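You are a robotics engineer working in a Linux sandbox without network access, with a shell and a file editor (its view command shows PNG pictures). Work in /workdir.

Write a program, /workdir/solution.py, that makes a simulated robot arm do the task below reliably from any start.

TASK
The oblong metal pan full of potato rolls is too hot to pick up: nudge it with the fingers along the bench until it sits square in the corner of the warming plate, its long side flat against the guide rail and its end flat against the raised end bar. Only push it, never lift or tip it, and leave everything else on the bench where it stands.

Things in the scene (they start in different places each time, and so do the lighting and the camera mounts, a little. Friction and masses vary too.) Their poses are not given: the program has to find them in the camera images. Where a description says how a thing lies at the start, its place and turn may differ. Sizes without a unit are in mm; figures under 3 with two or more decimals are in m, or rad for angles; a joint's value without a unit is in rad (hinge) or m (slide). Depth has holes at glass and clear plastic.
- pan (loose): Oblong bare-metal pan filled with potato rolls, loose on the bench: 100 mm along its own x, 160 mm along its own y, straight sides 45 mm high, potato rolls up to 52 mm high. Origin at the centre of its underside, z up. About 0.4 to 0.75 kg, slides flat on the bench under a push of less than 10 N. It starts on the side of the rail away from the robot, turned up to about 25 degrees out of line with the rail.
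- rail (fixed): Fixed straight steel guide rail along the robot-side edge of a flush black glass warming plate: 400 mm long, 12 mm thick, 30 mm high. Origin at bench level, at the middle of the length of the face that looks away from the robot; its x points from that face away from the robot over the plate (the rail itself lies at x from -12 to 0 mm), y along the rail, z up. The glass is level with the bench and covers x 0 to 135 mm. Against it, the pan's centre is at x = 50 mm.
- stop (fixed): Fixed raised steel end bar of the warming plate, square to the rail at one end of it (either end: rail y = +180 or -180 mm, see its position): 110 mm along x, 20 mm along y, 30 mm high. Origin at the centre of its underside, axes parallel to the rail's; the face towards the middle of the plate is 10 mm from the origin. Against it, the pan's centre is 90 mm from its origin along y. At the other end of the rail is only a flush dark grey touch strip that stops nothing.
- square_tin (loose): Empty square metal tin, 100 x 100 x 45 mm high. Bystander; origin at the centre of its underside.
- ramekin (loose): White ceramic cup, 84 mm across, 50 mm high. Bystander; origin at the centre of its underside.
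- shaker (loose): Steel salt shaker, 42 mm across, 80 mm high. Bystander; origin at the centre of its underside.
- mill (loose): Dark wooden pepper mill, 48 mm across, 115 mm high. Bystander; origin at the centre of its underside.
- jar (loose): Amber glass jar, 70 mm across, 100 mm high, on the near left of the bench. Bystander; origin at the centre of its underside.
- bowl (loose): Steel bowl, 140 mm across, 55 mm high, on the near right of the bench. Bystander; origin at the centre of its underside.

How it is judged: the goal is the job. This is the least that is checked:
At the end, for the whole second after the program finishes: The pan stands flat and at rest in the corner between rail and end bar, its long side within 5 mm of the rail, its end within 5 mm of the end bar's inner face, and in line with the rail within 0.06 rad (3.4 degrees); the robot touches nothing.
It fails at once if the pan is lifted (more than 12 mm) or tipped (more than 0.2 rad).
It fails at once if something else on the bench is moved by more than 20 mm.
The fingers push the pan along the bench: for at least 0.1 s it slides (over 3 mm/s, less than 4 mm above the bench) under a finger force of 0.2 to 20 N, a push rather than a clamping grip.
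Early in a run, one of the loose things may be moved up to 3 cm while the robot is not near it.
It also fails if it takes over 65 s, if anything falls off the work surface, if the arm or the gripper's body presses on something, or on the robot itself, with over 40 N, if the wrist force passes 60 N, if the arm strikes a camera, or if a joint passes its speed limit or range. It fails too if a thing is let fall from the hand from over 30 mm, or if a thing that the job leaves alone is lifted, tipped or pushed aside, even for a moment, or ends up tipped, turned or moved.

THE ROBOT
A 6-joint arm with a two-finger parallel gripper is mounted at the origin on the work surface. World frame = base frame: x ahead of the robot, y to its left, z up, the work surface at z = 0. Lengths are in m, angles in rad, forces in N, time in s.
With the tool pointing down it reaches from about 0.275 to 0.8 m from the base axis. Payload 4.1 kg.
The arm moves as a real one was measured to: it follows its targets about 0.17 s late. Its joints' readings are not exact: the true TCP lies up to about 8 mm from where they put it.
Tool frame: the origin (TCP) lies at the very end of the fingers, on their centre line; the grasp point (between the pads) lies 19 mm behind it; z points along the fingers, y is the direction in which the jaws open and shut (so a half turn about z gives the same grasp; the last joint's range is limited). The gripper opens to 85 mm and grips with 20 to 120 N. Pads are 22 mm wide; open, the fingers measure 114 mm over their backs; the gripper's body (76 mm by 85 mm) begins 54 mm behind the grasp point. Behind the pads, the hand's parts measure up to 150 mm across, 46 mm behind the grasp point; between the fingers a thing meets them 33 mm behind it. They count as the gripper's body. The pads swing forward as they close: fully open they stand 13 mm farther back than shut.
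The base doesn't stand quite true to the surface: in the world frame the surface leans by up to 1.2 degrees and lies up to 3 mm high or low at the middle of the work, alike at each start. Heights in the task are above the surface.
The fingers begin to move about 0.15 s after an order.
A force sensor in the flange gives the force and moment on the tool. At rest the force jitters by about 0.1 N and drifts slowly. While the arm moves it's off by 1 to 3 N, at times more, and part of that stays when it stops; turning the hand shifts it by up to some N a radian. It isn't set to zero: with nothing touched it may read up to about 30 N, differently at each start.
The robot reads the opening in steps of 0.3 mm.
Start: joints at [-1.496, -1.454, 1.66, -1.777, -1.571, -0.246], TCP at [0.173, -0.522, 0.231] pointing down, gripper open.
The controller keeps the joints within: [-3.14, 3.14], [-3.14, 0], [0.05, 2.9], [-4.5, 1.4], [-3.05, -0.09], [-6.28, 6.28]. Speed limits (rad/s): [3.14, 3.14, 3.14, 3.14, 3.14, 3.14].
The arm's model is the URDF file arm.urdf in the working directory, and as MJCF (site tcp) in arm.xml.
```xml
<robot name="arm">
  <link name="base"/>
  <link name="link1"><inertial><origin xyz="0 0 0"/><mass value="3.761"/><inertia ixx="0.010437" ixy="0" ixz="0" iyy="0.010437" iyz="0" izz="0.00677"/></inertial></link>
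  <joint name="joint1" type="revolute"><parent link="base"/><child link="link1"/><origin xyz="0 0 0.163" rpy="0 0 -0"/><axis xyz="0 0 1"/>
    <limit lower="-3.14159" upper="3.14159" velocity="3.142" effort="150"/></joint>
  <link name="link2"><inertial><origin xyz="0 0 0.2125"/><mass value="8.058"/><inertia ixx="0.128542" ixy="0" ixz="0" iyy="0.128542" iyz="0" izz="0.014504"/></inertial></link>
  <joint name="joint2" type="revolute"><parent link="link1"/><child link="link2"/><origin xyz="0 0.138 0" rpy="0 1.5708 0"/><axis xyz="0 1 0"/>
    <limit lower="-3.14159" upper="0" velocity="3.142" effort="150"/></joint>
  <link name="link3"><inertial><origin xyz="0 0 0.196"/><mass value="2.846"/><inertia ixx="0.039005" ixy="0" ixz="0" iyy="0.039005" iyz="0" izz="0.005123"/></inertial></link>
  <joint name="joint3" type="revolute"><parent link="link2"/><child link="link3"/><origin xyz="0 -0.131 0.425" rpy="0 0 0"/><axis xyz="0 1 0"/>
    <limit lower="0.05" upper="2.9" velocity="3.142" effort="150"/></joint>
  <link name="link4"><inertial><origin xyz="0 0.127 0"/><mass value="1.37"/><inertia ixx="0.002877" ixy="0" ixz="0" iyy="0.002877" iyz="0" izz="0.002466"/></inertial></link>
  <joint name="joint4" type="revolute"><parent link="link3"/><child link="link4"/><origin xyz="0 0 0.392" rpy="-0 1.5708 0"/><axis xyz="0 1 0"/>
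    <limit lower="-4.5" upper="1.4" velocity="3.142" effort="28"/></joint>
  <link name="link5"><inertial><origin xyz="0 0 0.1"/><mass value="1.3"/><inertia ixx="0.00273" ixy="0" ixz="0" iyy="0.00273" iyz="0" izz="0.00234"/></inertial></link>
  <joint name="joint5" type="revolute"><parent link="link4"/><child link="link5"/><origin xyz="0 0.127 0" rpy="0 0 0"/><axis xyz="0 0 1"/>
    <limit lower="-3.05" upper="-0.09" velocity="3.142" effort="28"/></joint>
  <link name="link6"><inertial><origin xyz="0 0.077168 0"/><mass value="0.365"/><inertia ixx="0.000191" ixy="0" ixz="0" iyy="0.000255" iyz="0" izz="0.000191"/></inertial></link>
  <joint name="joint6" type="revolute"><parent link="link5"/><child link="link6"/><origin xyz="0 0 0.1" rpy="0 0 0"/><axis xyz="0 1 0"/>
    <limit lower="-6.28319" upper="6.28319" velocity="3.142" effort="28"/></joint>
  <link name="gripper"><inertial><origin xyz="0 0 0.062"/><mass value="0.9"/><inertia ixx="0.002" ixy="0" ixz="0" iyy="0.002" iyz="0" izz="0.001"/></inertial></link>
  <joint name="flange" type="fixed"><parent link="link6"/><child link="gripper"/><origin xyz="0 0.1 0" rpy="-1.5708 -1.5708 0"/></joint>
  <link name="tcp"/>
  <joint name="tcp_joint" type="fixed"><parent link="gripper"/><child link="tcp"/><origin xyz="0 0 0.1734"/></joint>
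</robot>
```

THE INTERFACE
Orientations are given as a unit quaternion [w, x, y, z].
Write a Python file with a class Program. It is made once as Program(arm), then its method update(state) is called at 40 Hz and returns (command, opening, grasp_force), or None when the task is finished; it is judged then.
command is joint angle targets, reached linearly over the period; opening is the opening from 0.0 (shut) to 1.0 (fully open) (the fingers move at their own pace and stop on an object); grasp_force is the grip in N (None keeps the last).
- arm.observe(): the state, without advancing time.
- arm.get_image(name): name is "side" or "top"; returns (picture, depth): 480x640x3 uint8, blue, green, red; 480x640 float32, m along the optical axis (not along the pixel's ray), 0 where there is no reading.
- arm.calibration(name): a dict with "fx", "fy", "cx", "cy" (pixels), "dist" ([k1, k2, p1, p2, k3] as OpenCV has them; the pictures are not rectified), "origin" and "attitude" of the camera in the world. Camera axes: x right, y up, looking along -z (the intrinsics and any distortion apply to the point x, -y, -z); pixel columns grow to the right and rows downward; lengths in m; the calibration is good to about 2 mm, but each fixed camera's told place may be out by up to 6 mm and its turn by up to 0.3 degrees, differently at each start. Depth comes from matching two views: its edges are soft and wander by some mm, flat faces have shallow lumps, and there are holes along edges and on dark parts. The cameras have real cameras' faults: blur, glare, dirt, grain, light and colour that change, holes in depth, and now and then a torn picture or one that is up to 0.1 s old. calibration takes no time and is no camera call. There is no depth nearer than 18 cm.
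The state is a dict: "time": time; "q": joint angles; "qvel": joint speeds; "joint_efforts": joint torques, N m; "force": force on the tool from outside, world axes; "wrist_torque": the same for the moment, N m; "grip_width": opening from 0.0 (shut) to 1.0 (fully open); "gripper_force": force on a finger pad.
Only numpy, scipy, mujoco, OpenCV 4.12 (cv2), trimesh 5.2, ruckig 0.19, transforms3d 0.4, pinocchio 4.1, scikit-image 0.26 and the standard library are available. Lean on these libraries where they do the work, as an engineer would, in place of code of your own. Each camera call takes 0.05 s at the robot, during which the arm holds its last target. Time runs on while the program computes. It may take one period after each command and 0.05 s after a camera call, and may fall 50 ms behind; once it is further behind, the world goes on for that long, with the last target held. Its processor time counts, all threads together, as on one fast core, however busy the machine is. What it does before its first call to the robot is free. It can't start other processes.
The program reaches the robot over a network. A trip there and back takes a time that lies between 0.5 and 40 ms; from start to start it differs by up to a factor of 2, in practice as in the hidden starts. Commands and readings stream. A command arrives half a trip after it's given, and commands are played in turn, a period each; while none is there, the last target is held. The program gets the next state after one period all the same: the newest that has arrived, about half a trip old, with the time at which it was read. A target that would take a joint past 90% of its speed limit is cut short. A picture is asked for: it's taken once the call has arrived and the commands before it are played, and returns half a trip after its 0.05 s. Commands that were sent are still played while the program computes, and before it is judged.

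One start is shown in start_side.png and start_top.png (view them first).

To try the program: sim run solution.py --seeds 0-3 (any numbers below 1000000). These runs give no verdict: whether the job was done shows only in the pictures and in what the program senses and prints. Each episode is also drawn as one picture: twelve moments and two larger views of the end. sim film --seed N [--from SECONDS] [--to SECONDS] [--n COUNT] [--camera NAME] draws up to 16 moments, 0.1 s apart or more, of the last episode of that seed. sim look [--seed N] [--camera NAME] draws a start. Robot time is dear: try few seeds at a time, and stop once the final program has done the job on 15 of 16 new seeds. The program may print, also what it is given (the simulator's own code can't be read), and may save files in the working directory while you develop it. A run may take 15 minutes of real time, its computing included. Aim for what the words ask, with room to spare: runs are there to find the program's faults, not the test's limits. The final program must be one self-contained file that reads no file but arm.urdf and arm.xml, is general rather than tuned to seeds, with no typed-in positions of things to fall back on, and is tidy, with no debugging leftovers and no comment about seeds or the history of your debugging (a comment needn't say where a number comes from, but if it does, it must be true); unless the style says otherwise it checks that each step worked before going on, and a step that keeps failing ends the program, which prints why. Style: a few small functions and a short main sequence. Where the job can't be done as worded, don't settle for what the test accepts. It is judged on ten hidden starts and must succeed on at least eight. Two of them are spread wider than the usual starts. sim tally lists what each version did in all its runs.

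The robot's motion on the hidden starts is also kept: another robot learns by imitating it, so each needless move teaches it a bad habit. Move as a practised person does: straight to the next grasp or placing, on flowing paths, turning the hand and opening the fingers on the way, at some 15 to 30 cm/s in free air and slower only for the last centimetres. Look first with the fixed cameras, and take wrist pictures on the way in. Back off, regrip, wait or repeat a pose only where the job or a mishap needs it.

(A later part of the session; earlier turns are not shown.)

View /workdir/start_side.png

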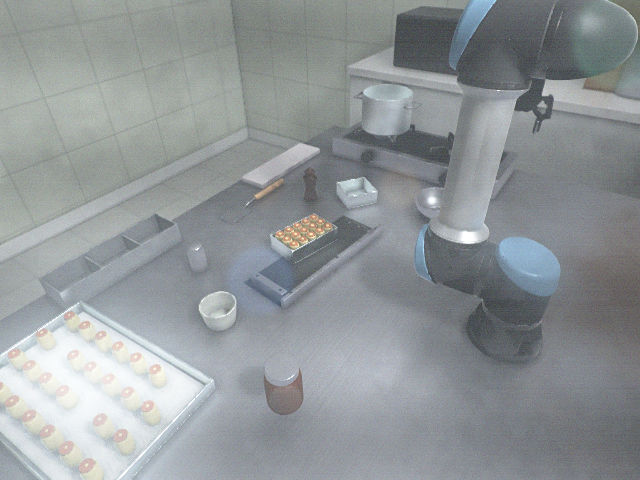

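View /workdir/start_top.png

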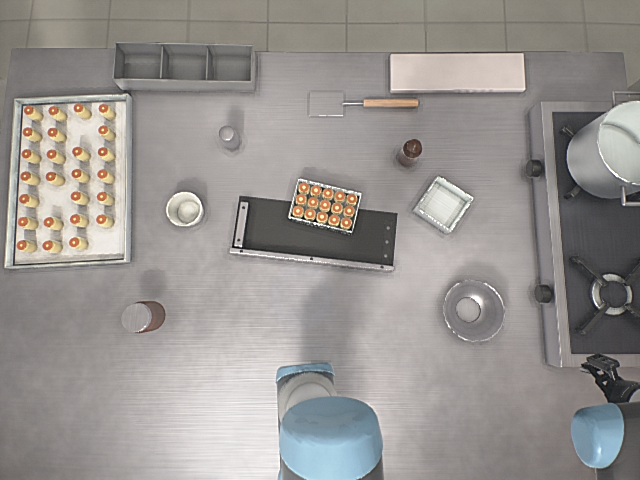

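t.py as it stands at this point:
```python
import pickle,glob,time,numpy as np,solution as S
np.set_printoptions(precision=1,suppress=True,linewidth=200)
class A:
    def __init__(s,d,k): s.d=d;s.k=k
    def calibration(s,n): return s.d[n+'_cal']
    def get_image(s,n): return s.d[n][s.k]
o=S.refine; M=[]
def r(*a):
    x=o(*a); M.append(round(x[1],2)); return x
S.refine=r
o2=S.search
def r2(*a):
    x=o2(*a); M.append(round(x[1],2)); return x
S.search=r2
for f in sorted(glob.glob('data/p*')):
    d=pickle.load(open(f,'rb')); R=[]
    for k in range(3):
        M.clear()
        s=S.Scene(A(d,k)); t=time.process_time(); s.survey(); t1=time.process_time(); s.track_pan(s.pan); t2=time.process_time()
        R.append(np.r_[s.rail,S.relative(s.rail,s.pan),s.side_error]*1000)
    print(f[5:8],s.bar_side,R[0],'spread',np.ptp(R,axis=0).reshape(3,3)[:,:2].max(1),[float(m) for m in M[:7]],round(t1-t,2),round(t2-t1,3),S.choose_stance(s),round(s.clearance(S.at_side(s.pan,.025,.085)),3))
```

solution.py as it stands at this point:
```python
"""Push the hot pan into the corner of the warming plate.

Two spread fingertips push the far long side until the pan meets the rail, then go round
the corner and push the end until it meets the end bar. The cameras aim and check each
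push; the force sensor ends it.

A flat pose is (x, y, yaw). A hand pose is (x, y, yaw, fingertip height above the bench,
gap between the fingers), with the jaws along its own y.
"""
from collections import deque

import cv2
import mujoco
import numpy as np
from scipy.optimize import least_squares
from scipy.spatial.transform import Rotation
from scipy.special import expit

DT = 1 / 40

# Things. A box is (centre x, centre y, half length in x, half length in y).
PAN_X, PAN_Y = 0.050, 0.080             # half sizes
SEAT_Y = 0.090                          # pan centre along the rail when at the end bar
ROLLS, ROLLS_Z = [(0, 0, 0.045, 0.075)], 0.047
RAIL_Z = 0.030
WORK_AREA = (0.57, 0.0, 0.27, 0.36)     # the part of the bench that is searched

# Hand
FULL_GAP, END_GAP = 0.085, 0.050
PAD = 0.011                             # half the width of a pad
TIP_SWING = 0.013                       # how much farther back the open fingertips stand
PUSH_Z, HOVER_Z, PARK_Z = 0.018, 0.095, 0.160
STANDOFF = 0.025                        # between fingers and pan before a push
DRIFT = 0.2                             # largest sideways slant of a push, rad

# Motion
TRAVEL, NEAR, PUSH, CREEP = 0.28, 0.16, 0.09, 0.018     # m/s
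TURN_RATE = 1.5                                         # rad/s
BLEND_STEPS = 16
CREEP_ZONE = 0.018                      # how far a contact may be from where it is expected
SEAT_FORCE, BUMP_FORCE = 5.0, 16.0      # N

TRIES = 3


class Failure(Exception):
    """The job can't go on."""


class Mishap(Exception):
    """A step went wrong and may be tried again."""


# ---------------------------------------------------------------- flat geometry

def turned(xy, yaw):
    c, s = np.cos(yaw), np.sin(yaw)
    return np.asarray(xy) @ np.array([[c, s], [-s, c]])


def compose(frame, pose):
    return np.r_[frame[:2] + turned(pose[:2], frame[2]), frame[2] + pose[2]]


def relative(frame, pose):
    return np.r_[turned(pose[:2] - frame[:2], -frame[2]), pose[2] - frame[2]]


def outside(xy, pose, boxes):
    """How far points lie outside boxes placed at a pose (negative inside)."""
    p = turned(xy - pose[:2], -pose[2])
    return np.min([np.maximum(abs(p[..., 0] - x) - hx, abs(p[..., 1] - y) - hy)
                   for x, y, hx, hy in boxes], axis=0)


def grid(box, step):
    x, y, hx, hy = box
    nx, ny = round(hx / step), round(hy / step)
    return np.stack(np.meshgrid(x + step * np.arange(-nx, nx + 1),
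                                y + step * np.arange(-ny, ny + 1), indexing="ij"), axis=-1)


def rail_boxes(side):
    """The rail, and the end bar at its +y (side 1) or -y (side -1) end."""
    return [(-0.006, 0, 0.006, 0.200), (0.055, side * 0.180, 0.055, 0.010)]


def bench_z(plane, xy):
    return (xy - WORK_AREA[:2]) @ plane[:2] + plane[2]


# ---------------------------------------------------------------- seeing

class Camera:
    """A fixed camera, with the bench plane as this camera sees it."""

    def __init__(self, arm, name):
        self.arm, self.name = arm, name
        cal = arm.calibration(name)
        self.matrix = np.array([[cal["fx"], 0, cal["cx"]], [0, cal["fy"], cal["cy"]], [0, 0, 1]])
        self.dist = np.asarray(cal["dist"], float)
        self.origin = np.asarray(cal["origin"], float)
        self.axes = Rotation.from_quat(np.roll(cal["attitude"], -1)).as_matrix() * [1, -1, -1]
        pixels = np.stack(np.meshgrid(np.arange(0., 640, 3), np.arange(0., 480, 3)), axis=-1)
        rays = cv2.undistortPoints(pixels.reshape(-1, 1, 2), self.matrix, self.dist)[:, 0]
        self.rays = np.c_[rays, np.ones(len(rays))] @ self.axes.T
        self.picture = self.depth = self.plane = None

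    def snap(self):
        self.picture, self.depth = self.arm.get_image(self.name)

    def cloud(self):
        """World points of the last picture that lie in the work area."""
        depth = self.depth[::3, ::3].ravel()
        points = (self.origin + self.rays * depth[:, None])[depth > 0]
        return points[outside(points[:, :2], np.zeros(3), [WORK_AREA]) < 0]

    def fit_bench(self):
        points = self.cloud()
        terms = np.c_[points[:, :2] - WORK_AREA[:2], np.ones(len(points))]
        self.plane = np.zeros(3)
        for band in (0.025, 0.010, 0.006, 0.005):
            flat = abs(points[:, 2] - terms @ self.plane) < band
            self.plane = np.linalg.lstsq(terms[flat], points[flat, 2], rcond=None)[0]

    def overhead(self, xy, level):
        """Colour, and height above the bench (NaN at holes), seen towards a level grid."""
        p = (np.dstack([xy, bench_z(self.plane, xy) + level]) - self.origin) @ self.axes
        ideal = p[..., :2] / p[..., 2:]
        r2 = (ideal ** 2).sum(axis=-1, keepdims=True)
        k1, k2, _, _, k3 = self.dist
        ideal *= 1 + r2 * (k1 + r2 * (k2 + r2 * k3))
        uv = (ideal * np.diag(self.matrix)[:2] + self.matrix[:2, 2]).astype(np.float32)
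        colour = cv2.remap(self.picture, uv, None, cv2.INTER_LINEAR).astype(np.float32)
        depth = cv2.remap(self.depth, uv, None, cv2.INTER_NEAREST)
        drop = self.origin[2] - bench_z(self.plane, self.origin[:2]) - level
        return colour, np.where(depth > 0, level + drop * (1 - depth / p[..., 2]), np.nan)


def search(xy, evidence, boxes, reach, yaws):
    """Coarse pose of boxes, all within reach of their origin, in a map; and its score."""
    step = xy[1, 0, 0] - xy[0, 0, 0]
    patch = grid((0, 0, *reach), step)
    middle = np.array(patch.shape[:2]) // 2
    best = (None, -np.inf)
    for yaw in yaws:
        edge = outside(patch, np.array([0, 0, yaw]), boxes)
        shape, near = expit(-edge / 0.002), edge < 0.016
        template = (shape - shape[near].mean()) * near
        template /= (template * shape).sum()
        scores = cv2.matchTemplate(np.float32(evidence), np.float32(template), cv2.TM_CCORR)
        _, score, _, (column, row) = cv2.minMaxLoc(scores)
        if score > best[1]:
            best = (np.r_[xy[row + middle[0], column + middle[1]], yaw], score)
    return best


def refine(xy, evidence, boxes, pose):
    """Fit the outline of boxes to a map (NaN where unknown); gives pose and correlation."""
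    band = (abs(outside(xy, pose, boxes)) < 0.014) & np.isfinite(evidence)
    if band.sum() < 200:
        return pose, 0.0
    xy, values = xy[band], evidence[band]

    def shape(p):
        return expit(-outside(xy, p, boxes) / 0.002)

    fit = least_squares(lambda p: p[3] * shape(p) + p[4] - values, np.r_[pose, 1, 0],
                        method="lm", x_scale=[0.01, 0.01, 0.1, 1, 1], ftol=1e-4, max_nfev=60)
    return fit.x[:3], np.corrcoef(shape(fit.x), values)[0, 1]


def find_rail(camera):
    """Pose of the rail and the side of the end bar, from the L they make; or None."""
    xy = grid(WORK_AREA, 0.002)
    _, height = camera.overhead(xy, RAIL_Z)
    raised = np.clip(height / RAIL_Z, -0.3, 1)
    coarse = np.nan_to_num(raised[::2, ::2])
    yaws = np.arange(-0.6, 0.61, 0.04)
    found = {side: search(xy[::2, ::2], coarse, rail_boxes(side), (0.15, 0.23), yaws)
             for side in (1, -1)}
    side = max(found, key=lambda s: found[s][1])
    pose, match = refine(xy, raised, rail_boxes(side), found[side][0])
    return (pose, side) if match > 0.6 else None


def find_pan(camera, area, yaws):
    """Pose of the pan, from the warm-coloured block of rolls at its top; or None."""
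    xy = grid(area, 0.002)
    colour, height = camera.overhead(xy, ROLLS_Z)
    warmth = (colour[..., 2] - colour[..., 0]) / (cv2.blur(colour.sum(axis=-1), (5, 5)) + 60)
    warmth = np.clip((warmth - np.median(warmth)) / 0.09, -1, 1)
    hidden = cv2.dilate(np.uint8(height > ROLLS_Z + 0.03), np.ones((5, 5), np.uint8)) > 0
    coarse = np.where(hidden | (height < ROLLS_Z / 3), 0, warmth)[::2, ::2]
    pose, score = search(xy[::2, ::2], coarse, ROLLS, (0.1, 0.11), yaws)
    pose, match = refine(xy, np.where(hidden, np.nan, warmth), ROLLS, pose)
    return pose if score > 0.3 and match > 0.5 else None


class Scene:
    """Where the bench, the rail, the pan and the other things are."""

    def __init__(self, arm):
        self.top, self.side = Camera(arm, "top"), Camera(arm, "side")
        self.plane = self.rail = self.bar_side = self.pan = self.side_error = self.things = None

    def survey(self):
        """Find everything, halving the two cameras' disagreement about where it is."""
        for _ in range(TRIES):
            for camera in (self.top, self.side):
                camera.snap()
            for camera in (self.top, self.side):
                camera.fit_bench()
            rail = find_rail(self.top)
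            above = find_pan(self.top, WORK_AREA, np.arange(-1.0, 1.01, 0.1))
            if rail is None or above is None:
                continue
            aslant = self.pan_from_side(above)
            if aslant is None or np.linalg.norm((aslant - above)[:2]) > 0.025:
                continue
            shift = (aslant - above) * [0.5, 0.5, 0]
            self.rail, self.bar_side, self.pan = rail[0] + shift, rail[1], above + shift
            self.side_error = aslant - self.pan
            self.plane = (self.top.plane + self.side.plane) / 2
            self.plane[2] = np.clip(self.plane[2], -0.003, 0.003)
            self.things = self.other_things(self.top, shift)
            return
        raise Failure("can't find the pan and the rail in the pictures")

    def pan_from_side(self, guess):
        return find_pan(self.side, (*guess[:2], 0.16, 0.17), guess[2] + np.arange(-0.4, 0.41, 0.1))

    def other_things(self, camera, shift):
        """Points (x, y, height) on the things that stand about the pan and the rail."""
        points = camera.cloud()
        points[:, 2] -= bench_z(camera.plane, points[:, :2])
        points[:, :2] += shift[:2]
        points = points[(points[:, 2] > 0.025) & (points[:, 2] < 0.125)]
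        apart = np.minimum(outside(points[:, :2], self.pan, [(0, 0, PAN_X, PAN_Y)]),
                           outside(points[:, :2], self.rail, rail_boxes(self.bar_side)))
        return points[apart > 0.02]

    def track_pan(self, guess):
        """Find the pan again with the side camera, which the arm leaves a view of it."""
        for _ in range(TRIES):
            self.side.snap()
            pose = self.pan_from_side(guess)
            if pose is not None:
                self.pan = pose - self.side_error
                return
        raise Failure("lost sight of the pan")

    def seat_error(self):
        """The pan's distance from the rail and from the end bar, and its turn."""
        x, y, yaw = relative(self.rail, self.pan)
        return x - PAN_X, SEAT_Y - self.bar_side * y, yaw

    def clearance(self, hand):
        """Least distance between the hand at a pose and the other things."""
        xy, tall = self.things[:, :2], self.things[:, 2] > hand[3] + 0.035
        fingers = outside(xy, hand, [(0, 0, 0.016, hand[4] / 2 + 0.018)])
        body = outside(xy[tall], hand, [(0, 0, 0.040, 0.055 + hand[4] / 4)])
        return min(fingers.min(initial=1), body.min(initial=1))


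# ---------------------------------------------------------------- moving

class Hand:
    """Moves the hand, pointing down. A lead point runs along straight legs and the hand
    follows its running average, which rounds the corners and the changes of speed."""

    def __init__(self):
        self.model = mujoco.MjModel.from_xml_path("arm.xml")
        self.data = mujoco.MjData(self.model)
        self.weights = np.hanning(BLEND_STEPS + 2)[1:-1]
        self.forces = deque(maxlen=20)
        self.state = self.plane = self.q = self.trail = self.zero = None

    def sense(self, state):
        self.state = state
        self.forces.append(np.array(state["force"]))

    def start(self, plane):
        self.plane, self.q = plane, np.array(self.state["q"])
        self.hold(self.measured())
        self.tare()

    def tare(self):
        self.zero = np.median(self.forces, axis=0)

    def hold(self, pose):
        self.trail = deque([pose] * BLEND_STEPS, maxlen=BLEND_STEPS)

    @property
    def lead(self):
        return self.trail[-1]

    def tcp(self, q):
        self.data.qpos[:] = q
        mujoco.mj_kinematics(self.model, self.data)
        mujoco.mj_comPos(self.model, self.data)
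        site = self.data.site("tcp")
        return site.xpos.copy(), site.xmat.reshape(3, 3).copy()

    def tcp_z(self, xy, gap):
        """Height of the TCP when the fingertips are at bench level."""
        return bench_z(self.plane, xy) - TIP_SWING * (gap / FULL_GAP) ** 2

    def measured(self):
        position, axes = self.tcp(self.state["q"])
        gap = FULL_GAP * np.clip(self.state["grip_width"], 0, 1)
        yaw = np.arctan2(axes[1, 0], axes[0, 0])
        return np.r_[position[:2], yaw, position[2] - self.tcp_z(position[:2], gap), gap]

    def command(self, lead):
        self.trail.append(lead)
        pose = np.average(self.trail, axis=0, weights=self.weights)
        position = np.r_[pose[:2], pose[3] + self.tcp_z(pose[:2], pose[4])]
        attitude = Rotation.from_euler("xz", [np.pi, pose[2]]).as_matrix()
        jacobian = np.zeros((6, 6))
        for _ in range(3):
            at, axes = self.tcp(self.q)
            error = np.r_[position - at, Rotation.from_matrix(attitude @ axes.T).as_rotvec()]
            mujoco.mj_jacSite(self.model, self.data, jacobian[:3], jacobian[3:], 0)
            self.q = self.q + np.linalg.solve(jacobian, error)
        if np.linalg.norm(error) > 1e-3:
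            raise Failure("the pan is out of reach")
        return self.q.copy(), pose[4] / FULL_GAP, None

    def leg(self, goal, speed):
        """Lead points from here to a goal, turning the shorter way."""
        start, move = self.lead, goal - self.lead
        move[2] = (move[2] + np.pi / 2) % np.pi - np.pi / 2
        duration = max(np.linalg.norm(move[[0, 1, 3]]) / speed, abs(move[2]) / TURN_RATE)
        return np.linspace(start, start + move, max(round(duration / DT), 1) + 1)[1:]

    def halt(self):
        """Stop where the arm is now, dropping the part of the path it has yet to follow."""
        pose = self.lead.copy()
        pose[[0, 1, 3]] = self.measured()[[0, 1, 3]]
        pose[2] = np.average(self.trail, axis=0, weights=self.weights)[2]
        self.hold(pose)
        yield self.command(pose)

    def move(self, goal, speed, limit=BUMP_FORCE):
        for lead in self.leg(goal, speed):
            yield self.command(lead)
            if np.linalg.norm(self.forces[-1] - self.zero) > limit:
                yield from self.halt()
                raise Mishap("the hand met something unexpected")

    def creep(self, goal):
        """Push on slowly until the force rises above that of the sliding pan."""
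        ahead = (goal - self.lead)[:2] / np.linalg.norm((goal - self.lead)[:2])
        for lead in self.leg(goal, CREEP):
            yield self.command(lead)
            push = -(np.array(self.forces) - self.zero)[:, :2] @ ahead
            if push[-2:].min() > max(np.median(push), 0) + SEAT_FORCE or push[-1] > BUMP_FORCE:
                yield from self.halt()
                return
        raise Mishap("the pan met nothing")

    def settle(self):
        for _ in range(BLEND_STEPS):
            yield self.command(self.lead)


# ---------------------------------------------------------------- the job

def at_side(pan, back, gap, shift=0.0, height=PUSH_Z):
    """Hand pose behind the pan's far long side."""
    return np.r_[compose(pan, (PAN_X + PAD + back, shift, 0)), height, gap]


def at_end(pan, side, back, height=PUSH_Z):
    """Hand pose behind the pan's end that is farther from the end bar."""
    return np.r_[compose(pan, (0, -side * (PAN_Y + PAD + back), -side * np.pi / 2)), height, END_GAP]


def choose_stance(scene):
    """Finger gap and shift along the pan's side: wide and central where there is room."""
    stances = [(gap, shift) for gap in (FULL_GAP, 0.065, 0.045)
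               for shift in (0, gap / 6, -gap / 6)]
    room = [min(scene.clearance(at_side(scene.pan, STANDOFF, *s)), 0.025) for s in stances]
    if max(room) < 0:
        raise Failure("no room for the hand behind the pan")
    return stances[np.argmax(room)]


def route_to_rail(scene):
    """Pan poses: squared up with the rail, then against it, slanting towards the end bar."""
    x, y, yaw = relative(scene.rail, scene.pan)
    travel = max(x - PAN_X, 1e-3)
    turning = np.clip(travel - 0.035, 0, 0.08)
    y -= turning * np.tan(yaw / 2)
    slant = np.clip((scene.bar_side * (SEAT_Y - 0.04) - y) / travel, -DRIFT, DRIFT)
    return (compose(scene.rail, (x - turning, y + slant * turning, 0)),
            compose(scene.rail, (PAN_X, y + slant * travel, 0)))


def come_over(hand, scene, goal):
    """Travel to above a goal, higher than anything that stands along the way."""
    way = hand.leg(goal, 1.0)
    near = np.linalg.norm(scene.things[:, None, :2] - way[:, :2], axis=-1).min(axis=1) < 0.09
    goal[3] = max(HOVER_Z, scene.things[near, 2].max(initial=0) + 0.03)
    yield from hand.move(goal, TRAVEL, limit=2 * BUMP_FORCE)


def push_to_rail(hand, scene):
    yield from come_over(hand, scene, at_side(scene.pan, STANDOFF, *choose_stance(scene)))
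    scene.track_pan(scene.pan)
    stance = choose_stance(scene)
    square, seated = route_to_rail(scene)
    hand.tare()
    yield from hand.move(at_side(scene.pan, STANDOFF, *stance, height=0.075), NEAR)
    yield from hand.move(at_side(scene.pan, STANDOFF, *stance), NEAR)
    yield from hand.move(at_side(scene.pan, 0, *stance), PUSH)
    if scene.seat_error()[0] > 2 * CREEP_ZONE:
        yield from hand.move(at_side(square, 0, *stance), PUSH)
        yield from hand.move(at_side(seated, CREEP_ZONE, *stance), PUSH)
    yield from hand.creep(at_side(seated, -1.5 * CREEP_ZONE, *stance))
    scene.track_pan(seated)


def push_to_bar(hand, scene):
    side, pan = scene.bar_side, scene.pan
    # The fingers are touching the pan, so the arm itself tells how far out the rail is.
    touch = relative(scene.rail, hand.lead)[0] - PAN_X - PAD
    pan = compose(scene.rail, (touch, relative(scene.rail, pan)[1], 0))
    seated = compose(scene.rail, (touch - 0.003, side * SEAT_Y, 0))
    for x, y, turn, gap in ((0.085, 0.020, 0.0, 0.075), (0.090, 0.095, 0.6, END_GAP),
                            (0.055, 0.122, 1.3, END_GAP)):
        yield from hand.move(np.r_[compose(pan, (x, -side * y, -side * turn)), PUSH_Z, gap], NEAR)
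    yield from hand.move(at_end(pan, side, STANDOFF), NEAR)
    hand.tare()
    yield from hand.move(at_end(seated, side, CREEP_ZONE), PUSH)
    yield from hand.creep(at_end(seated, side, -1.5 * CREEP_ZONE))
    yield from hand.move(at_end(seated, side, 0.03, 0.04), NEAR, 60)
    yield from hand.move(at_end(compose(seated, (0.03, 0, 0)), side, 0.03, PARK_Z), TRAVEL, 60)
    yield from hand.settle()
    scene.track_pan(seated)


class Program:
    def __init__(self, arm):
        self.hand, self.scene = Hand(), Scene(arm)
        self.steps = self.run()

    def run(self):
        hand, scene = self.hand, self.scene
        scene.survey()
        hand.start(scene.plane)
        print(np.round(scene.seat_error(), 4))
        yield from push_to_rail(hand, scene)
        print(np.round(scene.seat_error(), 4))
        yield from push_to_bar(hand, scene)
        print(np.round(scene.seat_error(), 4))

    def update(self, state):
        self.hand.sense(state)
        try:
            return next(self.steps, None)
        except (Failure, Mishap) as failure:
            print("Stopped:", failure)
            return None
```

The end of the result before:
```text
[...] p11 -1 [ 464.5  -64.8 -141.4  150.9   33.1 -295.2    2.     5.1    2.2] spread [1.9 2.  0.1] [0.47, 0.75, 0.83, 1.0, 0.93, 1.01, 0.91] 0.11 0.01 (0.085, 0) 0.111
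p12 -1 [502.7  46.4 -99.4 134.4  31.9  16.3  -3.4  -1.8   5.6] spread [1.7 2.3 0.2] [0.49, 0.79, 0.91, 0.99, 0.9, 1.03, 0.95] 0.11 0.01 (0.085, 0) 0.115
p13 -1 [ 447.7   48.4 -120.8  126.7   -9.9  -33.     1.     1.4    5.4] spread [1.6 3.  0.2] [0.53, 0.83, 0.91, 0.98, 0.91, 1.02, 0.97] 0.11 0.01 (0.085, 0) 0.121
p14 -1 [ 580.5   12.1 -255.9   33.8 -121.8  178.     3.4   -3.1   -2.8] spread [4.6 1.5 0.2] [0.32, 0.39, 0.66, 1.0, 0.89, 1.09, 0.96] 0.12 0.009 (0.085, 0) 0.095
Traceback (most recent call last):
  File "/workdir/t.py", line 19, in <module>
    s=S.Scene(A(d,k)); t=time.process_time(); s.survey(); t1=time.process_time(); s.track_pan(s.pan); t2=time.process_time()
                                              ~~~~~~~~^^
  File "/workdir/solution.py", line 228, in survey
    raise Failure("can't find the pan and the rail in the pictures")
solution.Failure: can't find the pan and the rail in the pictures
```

```bash
cd /workdir; python3 - <<'E'
s=open('solution.py').read()
s=s.replace("""    coarse = np.nan_to_num(raised[::2, ::2])
""","""    known = cv2.morphologyEx(np.nan_to_num(raised[::2, ::2]), cv2.MORPH_CLOSE, np.ones((3, 3)))
    coarse = cv2.morphologyEx(known, cv2.MORPH_TOPHAT, np.ones((11, 11)))    # thin things only
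""")
open('solution.py','w').write(s)
E
OMP_NUM_THREADS=1 python3 t.py
cat > v3.py <<'E'
import pickle,glob,cv2,numpy as np,solution as S
class A:
    def __init__(s,d,k): s.d=d;s.k=k
    def calibration(s,n): return s.d[n+'_cal']
    def get_image(s,n): return s.d[n][s.k]
L=[]
for f in sorted(glob.glob('data/p*')):
    d=pickle.load(open(f,'rb')); c=S.Camera(A(d,0),'top'); c.snap(); c.fit_bench()
    r=S.find_rail(c)
    g=S.grid((0.1,0,.15,.26),.001); xy=r[0][:2]+S.turned(g,r[0][2]) if r else g+[.47,0]
    col,h=c.overhead(xy,.03); col=np.clip(col*110/np.median(col),0,255).astype('u1')
    if r:
        e=S.outside(g,np.zeros(3),S.rail_boxes(r[1])); col[(abs(e)<.0005)&(np.indices(e.shape).sum(0)%4==0)]=(0,0,255)
    L.append(col[::-1,::-1])
cv2.imwrite('b.png',np.vstack([np.hstack(L[i:i+4]) for i in range(0,32,4)]))
E
python3 v3.py
```

View /workdir/b.png

```text
p0_ -1 [ 463.9   38.7   33.1  144.    23.8 -181.2    2.     2.6    3. ] spread [0.9 1.5 0.1] [0.44, 0.76, 0.86, 0.98, 0.82, 1.02, 0.95] 0.11 0.01 (0.085, 0) 0.127
p10 1 [ 470.6   -1.3  121.4  155.8   46.8 -175.8   -2.7    2.9   15.9] spread [0.8 0.8 0.2] [0.73, 0.46, 0.87, 0.92, 0.87, 0.96, 0.92] 0.11 0.01 (0.085, 0) 0.113
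p11 -1 [ 464.5  -64.8 -141.4  150.9   33.1 -295.2    2.     5.1    2.2] spread [1.9 2.  0.1] [0.44, 0.65, 0.83, 1.0, 0.93, 1.01, 0.91] 0.1 0.01 (0.085, 0) 0.111
p12 -1 [502.7  46.4 -99.4 134.4  31.9  16.3  -3.4  -1.8   5.6] spread [1.7 2.3 0.2] [0.46, 0.71, 0.91, 0.99, 0.9, 1.03, 0.95] 0.11 0.01 (0.085, 0) 0.115
p13 -1 [ 447.7   48.4 -120.8  126.7   -9.9  -33.     1.     1.4    5.4] spread [1.6 3.  0.2] [0.47, 0.76, 0.91, 0.98, 0.91, 1.02, 0.97] 0.1 0.009 (0.085, 0) 0.121
p14 1 [ 433.  -126.4  151.1  149.5  -10.5 -229.     3.4   -3.1   -2.8] spread [2.4 3.5 0.2] [0.29, 0.11, 0.89, 1.0, 0.89, 1.09, 0.96] 0.11 0.009 (0.085, 0) 0.095
Traceback (most recent call last):
  File "/workdir/t.py", line 19, in <module>
    s=S.Scene(A(d,k)); t=time.process_time(); s.survey(); t1=time.process_time(); s.track_pan(s.pan); t2=time.process_time()
                                              ~~~~~~~~^^
  File "/workdir/solution.py", line 229, in survey
    raise Failure("can't find the pan and the rail in the pictures")
solution.Failure: can't find the pan and the rail in the pictures
```

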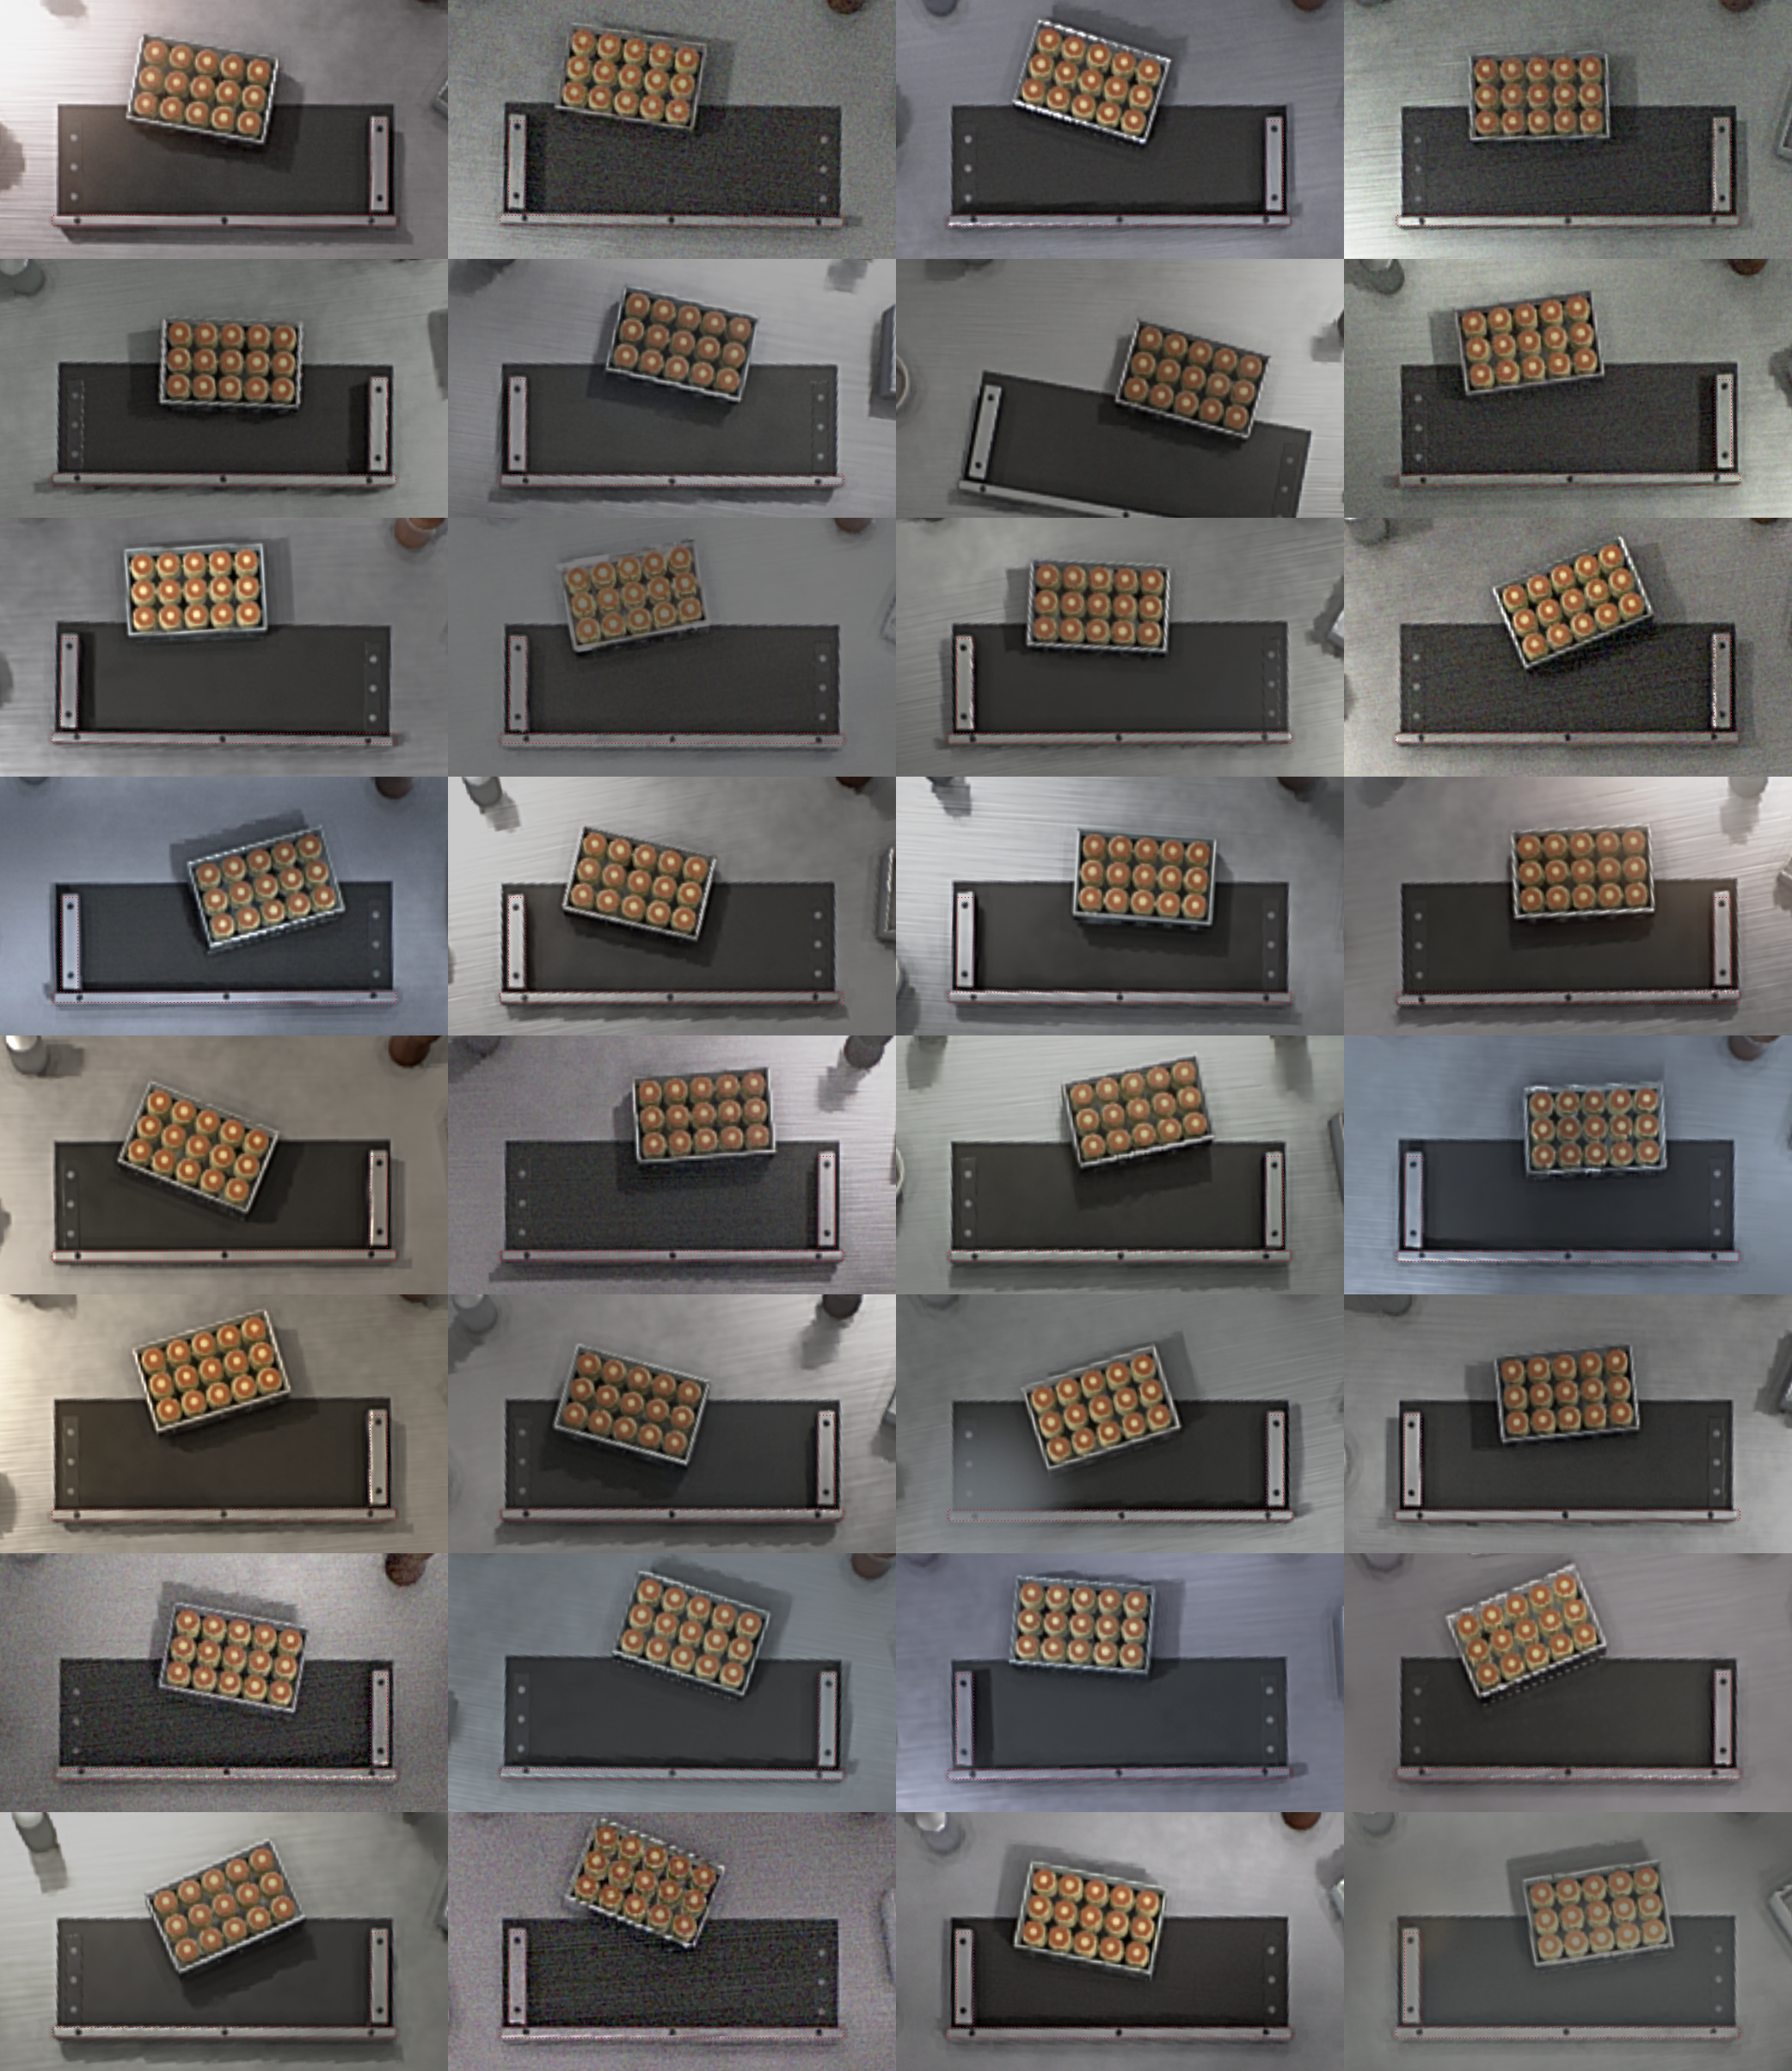

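```bash
cd /workdir; python3 - <<'E'
s=open('solution.py').read()
s=s.replace("""    middle = np.array(patch.shape[:2]) // 2
""","")
s=s.replace("""cv2.matchTemplate(np.float32(evidence), np.float32(template), cv2.TM_CCORR)""","""cv2.filter2D(np.float32(evidence), -1, template, borderType=cv2.BORDER_CONSTANT)""")
s=s.replace("xy[row + middle[0], column + middle[1]]","xy[row, column]")
s=s.replace("(0.57, 0.0, 0.27, 0.36)","(0.56, 0.0, 0.30, 0.40)")
s=s.replace("(*guess[:2], 0.16, 0.17)","(*guess[:2], 0.13, 0.14)")
open('solution.py','w').write(s)
E
OMP_NUM_THREADS=1 python3 t.py
cat > tail.py <<'E'

import pickle, time as _t
_P = Program
class Program(_P):
    def __init__(s, arm):
        super().__init__(arm); s.arm=arm; s.log=[]; s.looks=[]
        o=s.scene.track_pan
        def tp(*a,**k):
            b=s.scene.pan.copy(); r=o(*a,**k)
            s.looks.append((s.hand.state['time'],s.scene.side.picture,s.scene.side.depth,s.scene.pan.copy()))
            print('look t=%.2f'%s.hand.state['time'],'was',np.round(relative(s.scene.rail,b)*1000,1),'err',np.round(np.array(s.scene.seat_error())*1000,1))
            return r
        s.scene.track_pan=tp
    def update(s, st):
        r=super().update(st)
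        if s.hand.trail is not None:
            s.log.append(np.r_[st['time'],s.hand.measured(),np.average(s.hand.trail,axis=0,weights=s.hand.weights),st['force'],s.hand.zero,st['q']])
        if r is None:
            sc=s.scene; name='%d'%(abs(sc.rail[0])*1e5) if sc.rail is not None else 'x'
            print('log',name,'side',sc.bar_side)
            pickle.dump(dict(log=np.array(s.log),looks=s.looks,rail=sc.rail,side=sc.bar_side,top=s.arm.get_image('top'),top_cal=s.arm.calibration('top'),side_cal=s.arm.calibration('side')),open(f'/workdir/logs/{name}.pkl','wb'))
        return r
E
mkdir -p logs; cat solution.py tail.py > dev.py; sim run dev.py --seeds 0-1
```

```text
p0_ -1 [ 464.    38.7   33.1  144.    23.9 -181.6    2.1    2.5    3.3] spread [0.9 1.5 0.1] [0.44, 0.76, 0.86, 0.98, 0.82, 1.01, 0.95] 0.19 0.011 (0.085, 0) 0.127
p10 1 [ 470.5   -1.4  121.4  155.8   46.8 -175.8   -2.7    2.9   15.8] spread [0.8 0.9 0.2] [0.73, 0.46, 0.87, 0.92, 0.87, 0.97, 0.92] 0.19 0.01 (0.085, 0) 0.113
p11 -1 [ 464.5  -64.7 -141.4  150.9   33.1 -295.4    2.     5.2    2.3] spread [1.9 2.  0.1] [0.44, 0.65, 0.83, 1.0, 0.93, 1.01, 0.91] 0.18 0.011 (0.085, 0) 0.111
p12 -1 [502.7  46.4 -99.4 134.4  31.9  16.   -3.4  -1.7   6. ] spread [1.7 2.3 0.2] [0.46, 0.72, 0.91, 0.99, 0.9, 1.04, 0.95] 0.19 0.011 (0.085, 0) 0.115
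p13 -1 [ 447.7   48.4 -120.8  126.7   -9.9  -33.4    1.     1.3    5.9] spread [1.6 3.  0.2] [0.47, 0.76, 0.91, 0.98, 0.91, 1.03, 0.97] 0.18 0.01 (0.085, 0) 0.121
p14 1 [ 431.7 -125.8  138.4  150.9   -9.4 -217.1    3.4   -3.1   -2.7] spread [2.8 2.4 0.2] [0.71, 0.43, 0.86, 0.99, 0.89, 1.1, 0.96] 0.19 0.01 (0.085, 0) 0.096
p15 1 [ 427.7  -12.9 -174.8  160.1  -45.7  -99.2   -0.6   -1.6   -5.7] spread [1.3 1.3 0. ] [0.69, 0.4, 0.85, 0.95, 0.91, 0.65, 0.84] 0.18 0.012 (0.085, 0) 0.073
p16 -1 [462.4 -42.2 -69.4 148.6  44.3 143.8   4.    0.5   3.3] spread [0.5 1.6 0.4] [0.47, 0.72, 0.88, 0.99, 0.91, 1.04, 0.96] 0.18 0.01 (0.085, 0) 0.066
p17 1 [433.7  -8.6 -52.6 162.6  34.3  59.8   1.9  -0.3   5.3] spread [1.2 1.4 0.3] [0.71, 0.42, 0.87, 1.01, 0.91, 1.07, 0.89] 0.18 0.01 (0.085, 0) 0.099
p18 1 [ 486.7  -55.8 -166.4  155.6   43.6  208.1    0.3    1.7   -8.7] spread [2.  1.6 0.3] [0.72, 0.44, 0.89, 0.96, 0.93, 1.01, 0.95] 0.18 0.01 (0.085, 0) 0.041
p19 1 [ 487.4   48.4 -179.9  144.6   22.4  -47.2    1.3   -1.    -3.6] spread [1.2 1.3 0.1] [0.68, 0.41, 0.88, 1.03, 0.91, 1.09, 0.96] 0.18 0.011 (0.085, 0) 0.107
p1_ -1 [ 506.2  -27.5 -167.8  147.3   -6.4  394.1    1.3    1.5    9.5] spread [0.5 1.4 0.1] [0.46, 0.74, 0.88, 1.03, 0.86, 1.03, 0.95] 0.18 0.01 (0.085, 0) 0.094
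p20 1 [501.8 -97.4   3.9 117.5 -46.8 273.8   1.5   3.3  -3. ] spread [1.2 1.1 0.2] [0.7, 0.44, 0.85, 0.94, 0.93, 0.99, 0.95] 0.19 0.011 (0.085, 0) 0.087
p21 1 [ 475.1 -101.8 -168.5  123.3   38.3 -228.7   -4.3   -2.5   -5. ] spread [1.4 0.8 0.2] [0.7, 0.43, 0.9, 0.98, 0.91, 1.04, 0.88] 0.18 0.011 (0.085, 0) 0.11
p22 1 [437.9  -5.3  58.  131.  -28.1 -64.6   1.9   0.4   4.2] spread [1.1 1.2 0.1] [0.74, 0.45, 0.89, 1.02, 0.91, 1.08, 0.95] 0.19 0.01 (0.085, 0) 0.08
p23 -1 [ 425.8   65.4 -166.4  139.   -20.6   41.6   -2.3    5.     6.4] spread [1.2 1.2 0.1] [0.44, 0.72, 0.85, 0.96, 0.85, 1.09, 0.96] 0.18 0.011 (0.085, 0) 0.102
p24 -1 [ 499.6  -80.6   -0.2  116.2   30.9 -380.2   -0.1    0.1    7.4] spread [1.5 3.  0.4] [0.45, 0.72, 0.85, 1.02, 0.91, 1.05, 0.94] 0.18 0.011 (0.085, 0) 0.093
p25 -1 [480.2 -49.7 -49.5 153.6 -36.   82.    2.3  -0.4  -7.9] spread [2.2 3.6 0.3] [0.43, 0.71, 0.86, 1.01, 0.92, 1.05, 0.98] 0.18 0.01 (0.085, 0) 0.105
p26 -1 [ 467.8 -103.7  -69.3  158.4  -19.2  210.6   -4.9    2.4   -0.2] spread [0.7 1.  0.3] [0.42, 0.72, 0.86, 1.0, 0.89, 1.02, 0.96] 0.18 0.01 (0.085, 0) 0.11
p27 1 [422.8 -87.4  84.7 139.1 -29.8  40.7   3.9  -0.2  12.1] spread [0.7 1.4 0.5] [0.71, 0.42, 0.86, 0.96, 0.93, 0.97, 0.93] 0.19 0.011 (0.085, 0) 0.097
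p28 -1 [451.2 -59.8 -95.  158.3  14.8 289.6  -4.3   4.8  -0.6] spread [1.5 1.3 0.2] [0.45, 0.73, 0.88, 0.94, 0.92, 1.0, 0.96] 0.19 0.01 (0.085, 0) 0.091
p29 -1 [ 482.7  -31.5 -180.2  118.4   45.2 -267.2    0.4   -2.   -51.3] spread [0.7 0.5 0.2] [0.42, 0.69, 0.86, 1.0, 0.91, 0.33, 0.78] 0.19 0.014 (0.085, 0) 0.109
p2_ -1 [ 461.6  -70.1 -200.7  114.    21.9  308.8   -0.3    0.3   10.1] spread [1.9 0.9 0.1] [0.46, 0.76, 0.88, 0.94, 0.93, 0.96, 0.93] 0.18 0.011 (0.085, 0) 0.062
p30 1 [458.2  27.1  37.8 132.1   0.1  93.1   7.9   2.    4.6] spread [0.5 0.5 0.2] [0.75, 0.43, 0.87, 0.98, 0.89, 1.04, 0.97] 0.18 0.011 (0.085, 0) 0.102
p31 -1 [ 508.6  -69.1   -5.9  123.7  -11.6 -181.8   -2.1   -2.8   -0. ] spread [0.6 1.1 0.2] [0.45, 0.76, 0.88, 1.03, 0.86, 0.99, 0.94] 0.18 0.01 (0.085, 0) 0.085
p3_ -1 [ 451.7    9.3  193.2  152.7  -21.9 -317.8   -0.1   -2.3    0.9] spread [2.3 2.2 0.2] [0.44, 0.7, 0.84, 0.96, 0.93, 0.99, 0.92] 0.18 0.011 (0.085, 0) 0.082
p4_ 1 [489.5  31.5 -99.5 161.8  42.5 -78.2  -0.4   3.2   8. ] spread [1.8 1.9 0. ] [0.7, 0.46, 0.86, 1.03, 0.94, 0.93, 0.88] 0.18 0.01 (0.085, 0) 0.079
p5_ -1 [ 519.1  -48.4 -167.1  153.8   47.3  382.1   -1.8    2.7   19.7] spread [0.8 1.5 0.5] [0.46, 0.74, 0.87, 0.96, 0.92, 1.05, 0.87] 0.18 0.01 (0.085, 0) 0.034
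p6_ -1 [ 493.2  -37.9 -105.6  136.4   -0.4  414.8   -0.3    5.6    2.5] spread [1.6 2.2 0.2] [0.49, 0.76, 0.89, 1.01, 0.91, 1.08, 0.96] 0.18 0.01 (0.085, 0) 0.07
p7_ 1 [ 526.7 -123.6  -45.8  162.8   32.2 -376.3   -2.     5.   -18.9] spread [2.8 2.6 0.2] [0.75, 0.47, 0.86, 1.03, 0.89, 0.94, 0.87] 0.18 0.01 (0.085, 0) 0.113
p8_ 1 [ 449.9   54.4  110.7  123.    31.9 -203.6   -2.9    1.1   -1.2] spread [2.  1.4 0.2] [0.75, 0.43, 0.9, 0.97, 0.92, 1.08, 0.97] 0.18 0.01 (0.085, 0) 0.104
p9_ 1 [ 464.8  -37.1 -190.1  129.2  -34.7  146.3    5.1    2.7    2.5] spread [1.4 1.3 0.3] [0.71, 0.42, 0.84, 0.84, 0.89, 0.99, 0.94] 0.18 0.01 (0.085, 0) 0.096
seed 0: ran (12.24 s, 0.17 s of it while the program computed)
  peaks (forces smoothed over 0.04 s; joint_speed as a share of its limit): {'wrist_N': 22.33, 'joint_speed': 0.43}
  printed:
    [0.064  0.1119 0.3081]
    look t=2.78 was [114.   21.9 308.1] err [ 63.9 111.9 308.8]
    look t=5.49 was [113.9  21.9 308.8] err [-1.7 94.8  3.2]
    [-0.0017  0.0948  0.0032]
    look t=10.78 was [48.3  4.8  3.2] err [-1.4 -0.5 -1.3]
    [-0.0014 -0.0005 -0.0013]
    log 46150 side -1
seed 1: ran (7.34 s, 0.17 s of it while the program computed)
  peaks (forces smoothed over 0.04 s; joint_speed as a share of its limit): {'wrist_N': 18.85, 'joint_speed': 0.18}
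  printed:
    [ 0.1027  0.0681 -0.3179]
    look t=3.00 was [ 152.7  -21.9 -317.9] err [ 102.7   68.  -315.7]
    look t=5.84 was [ 152.7  -22.  -315.7] err [-0.7 61.6 -9.2]
    [-0.0007  0.0616 -0.0092]
    Stopped: the hand met something unexpected
    log 45163 side -1
seed 0 drawn, picture: /workdir/pics/film_34_0.png
seed 1 drawn, picture: /workdir/pics/film_34_1.png
2 run
```

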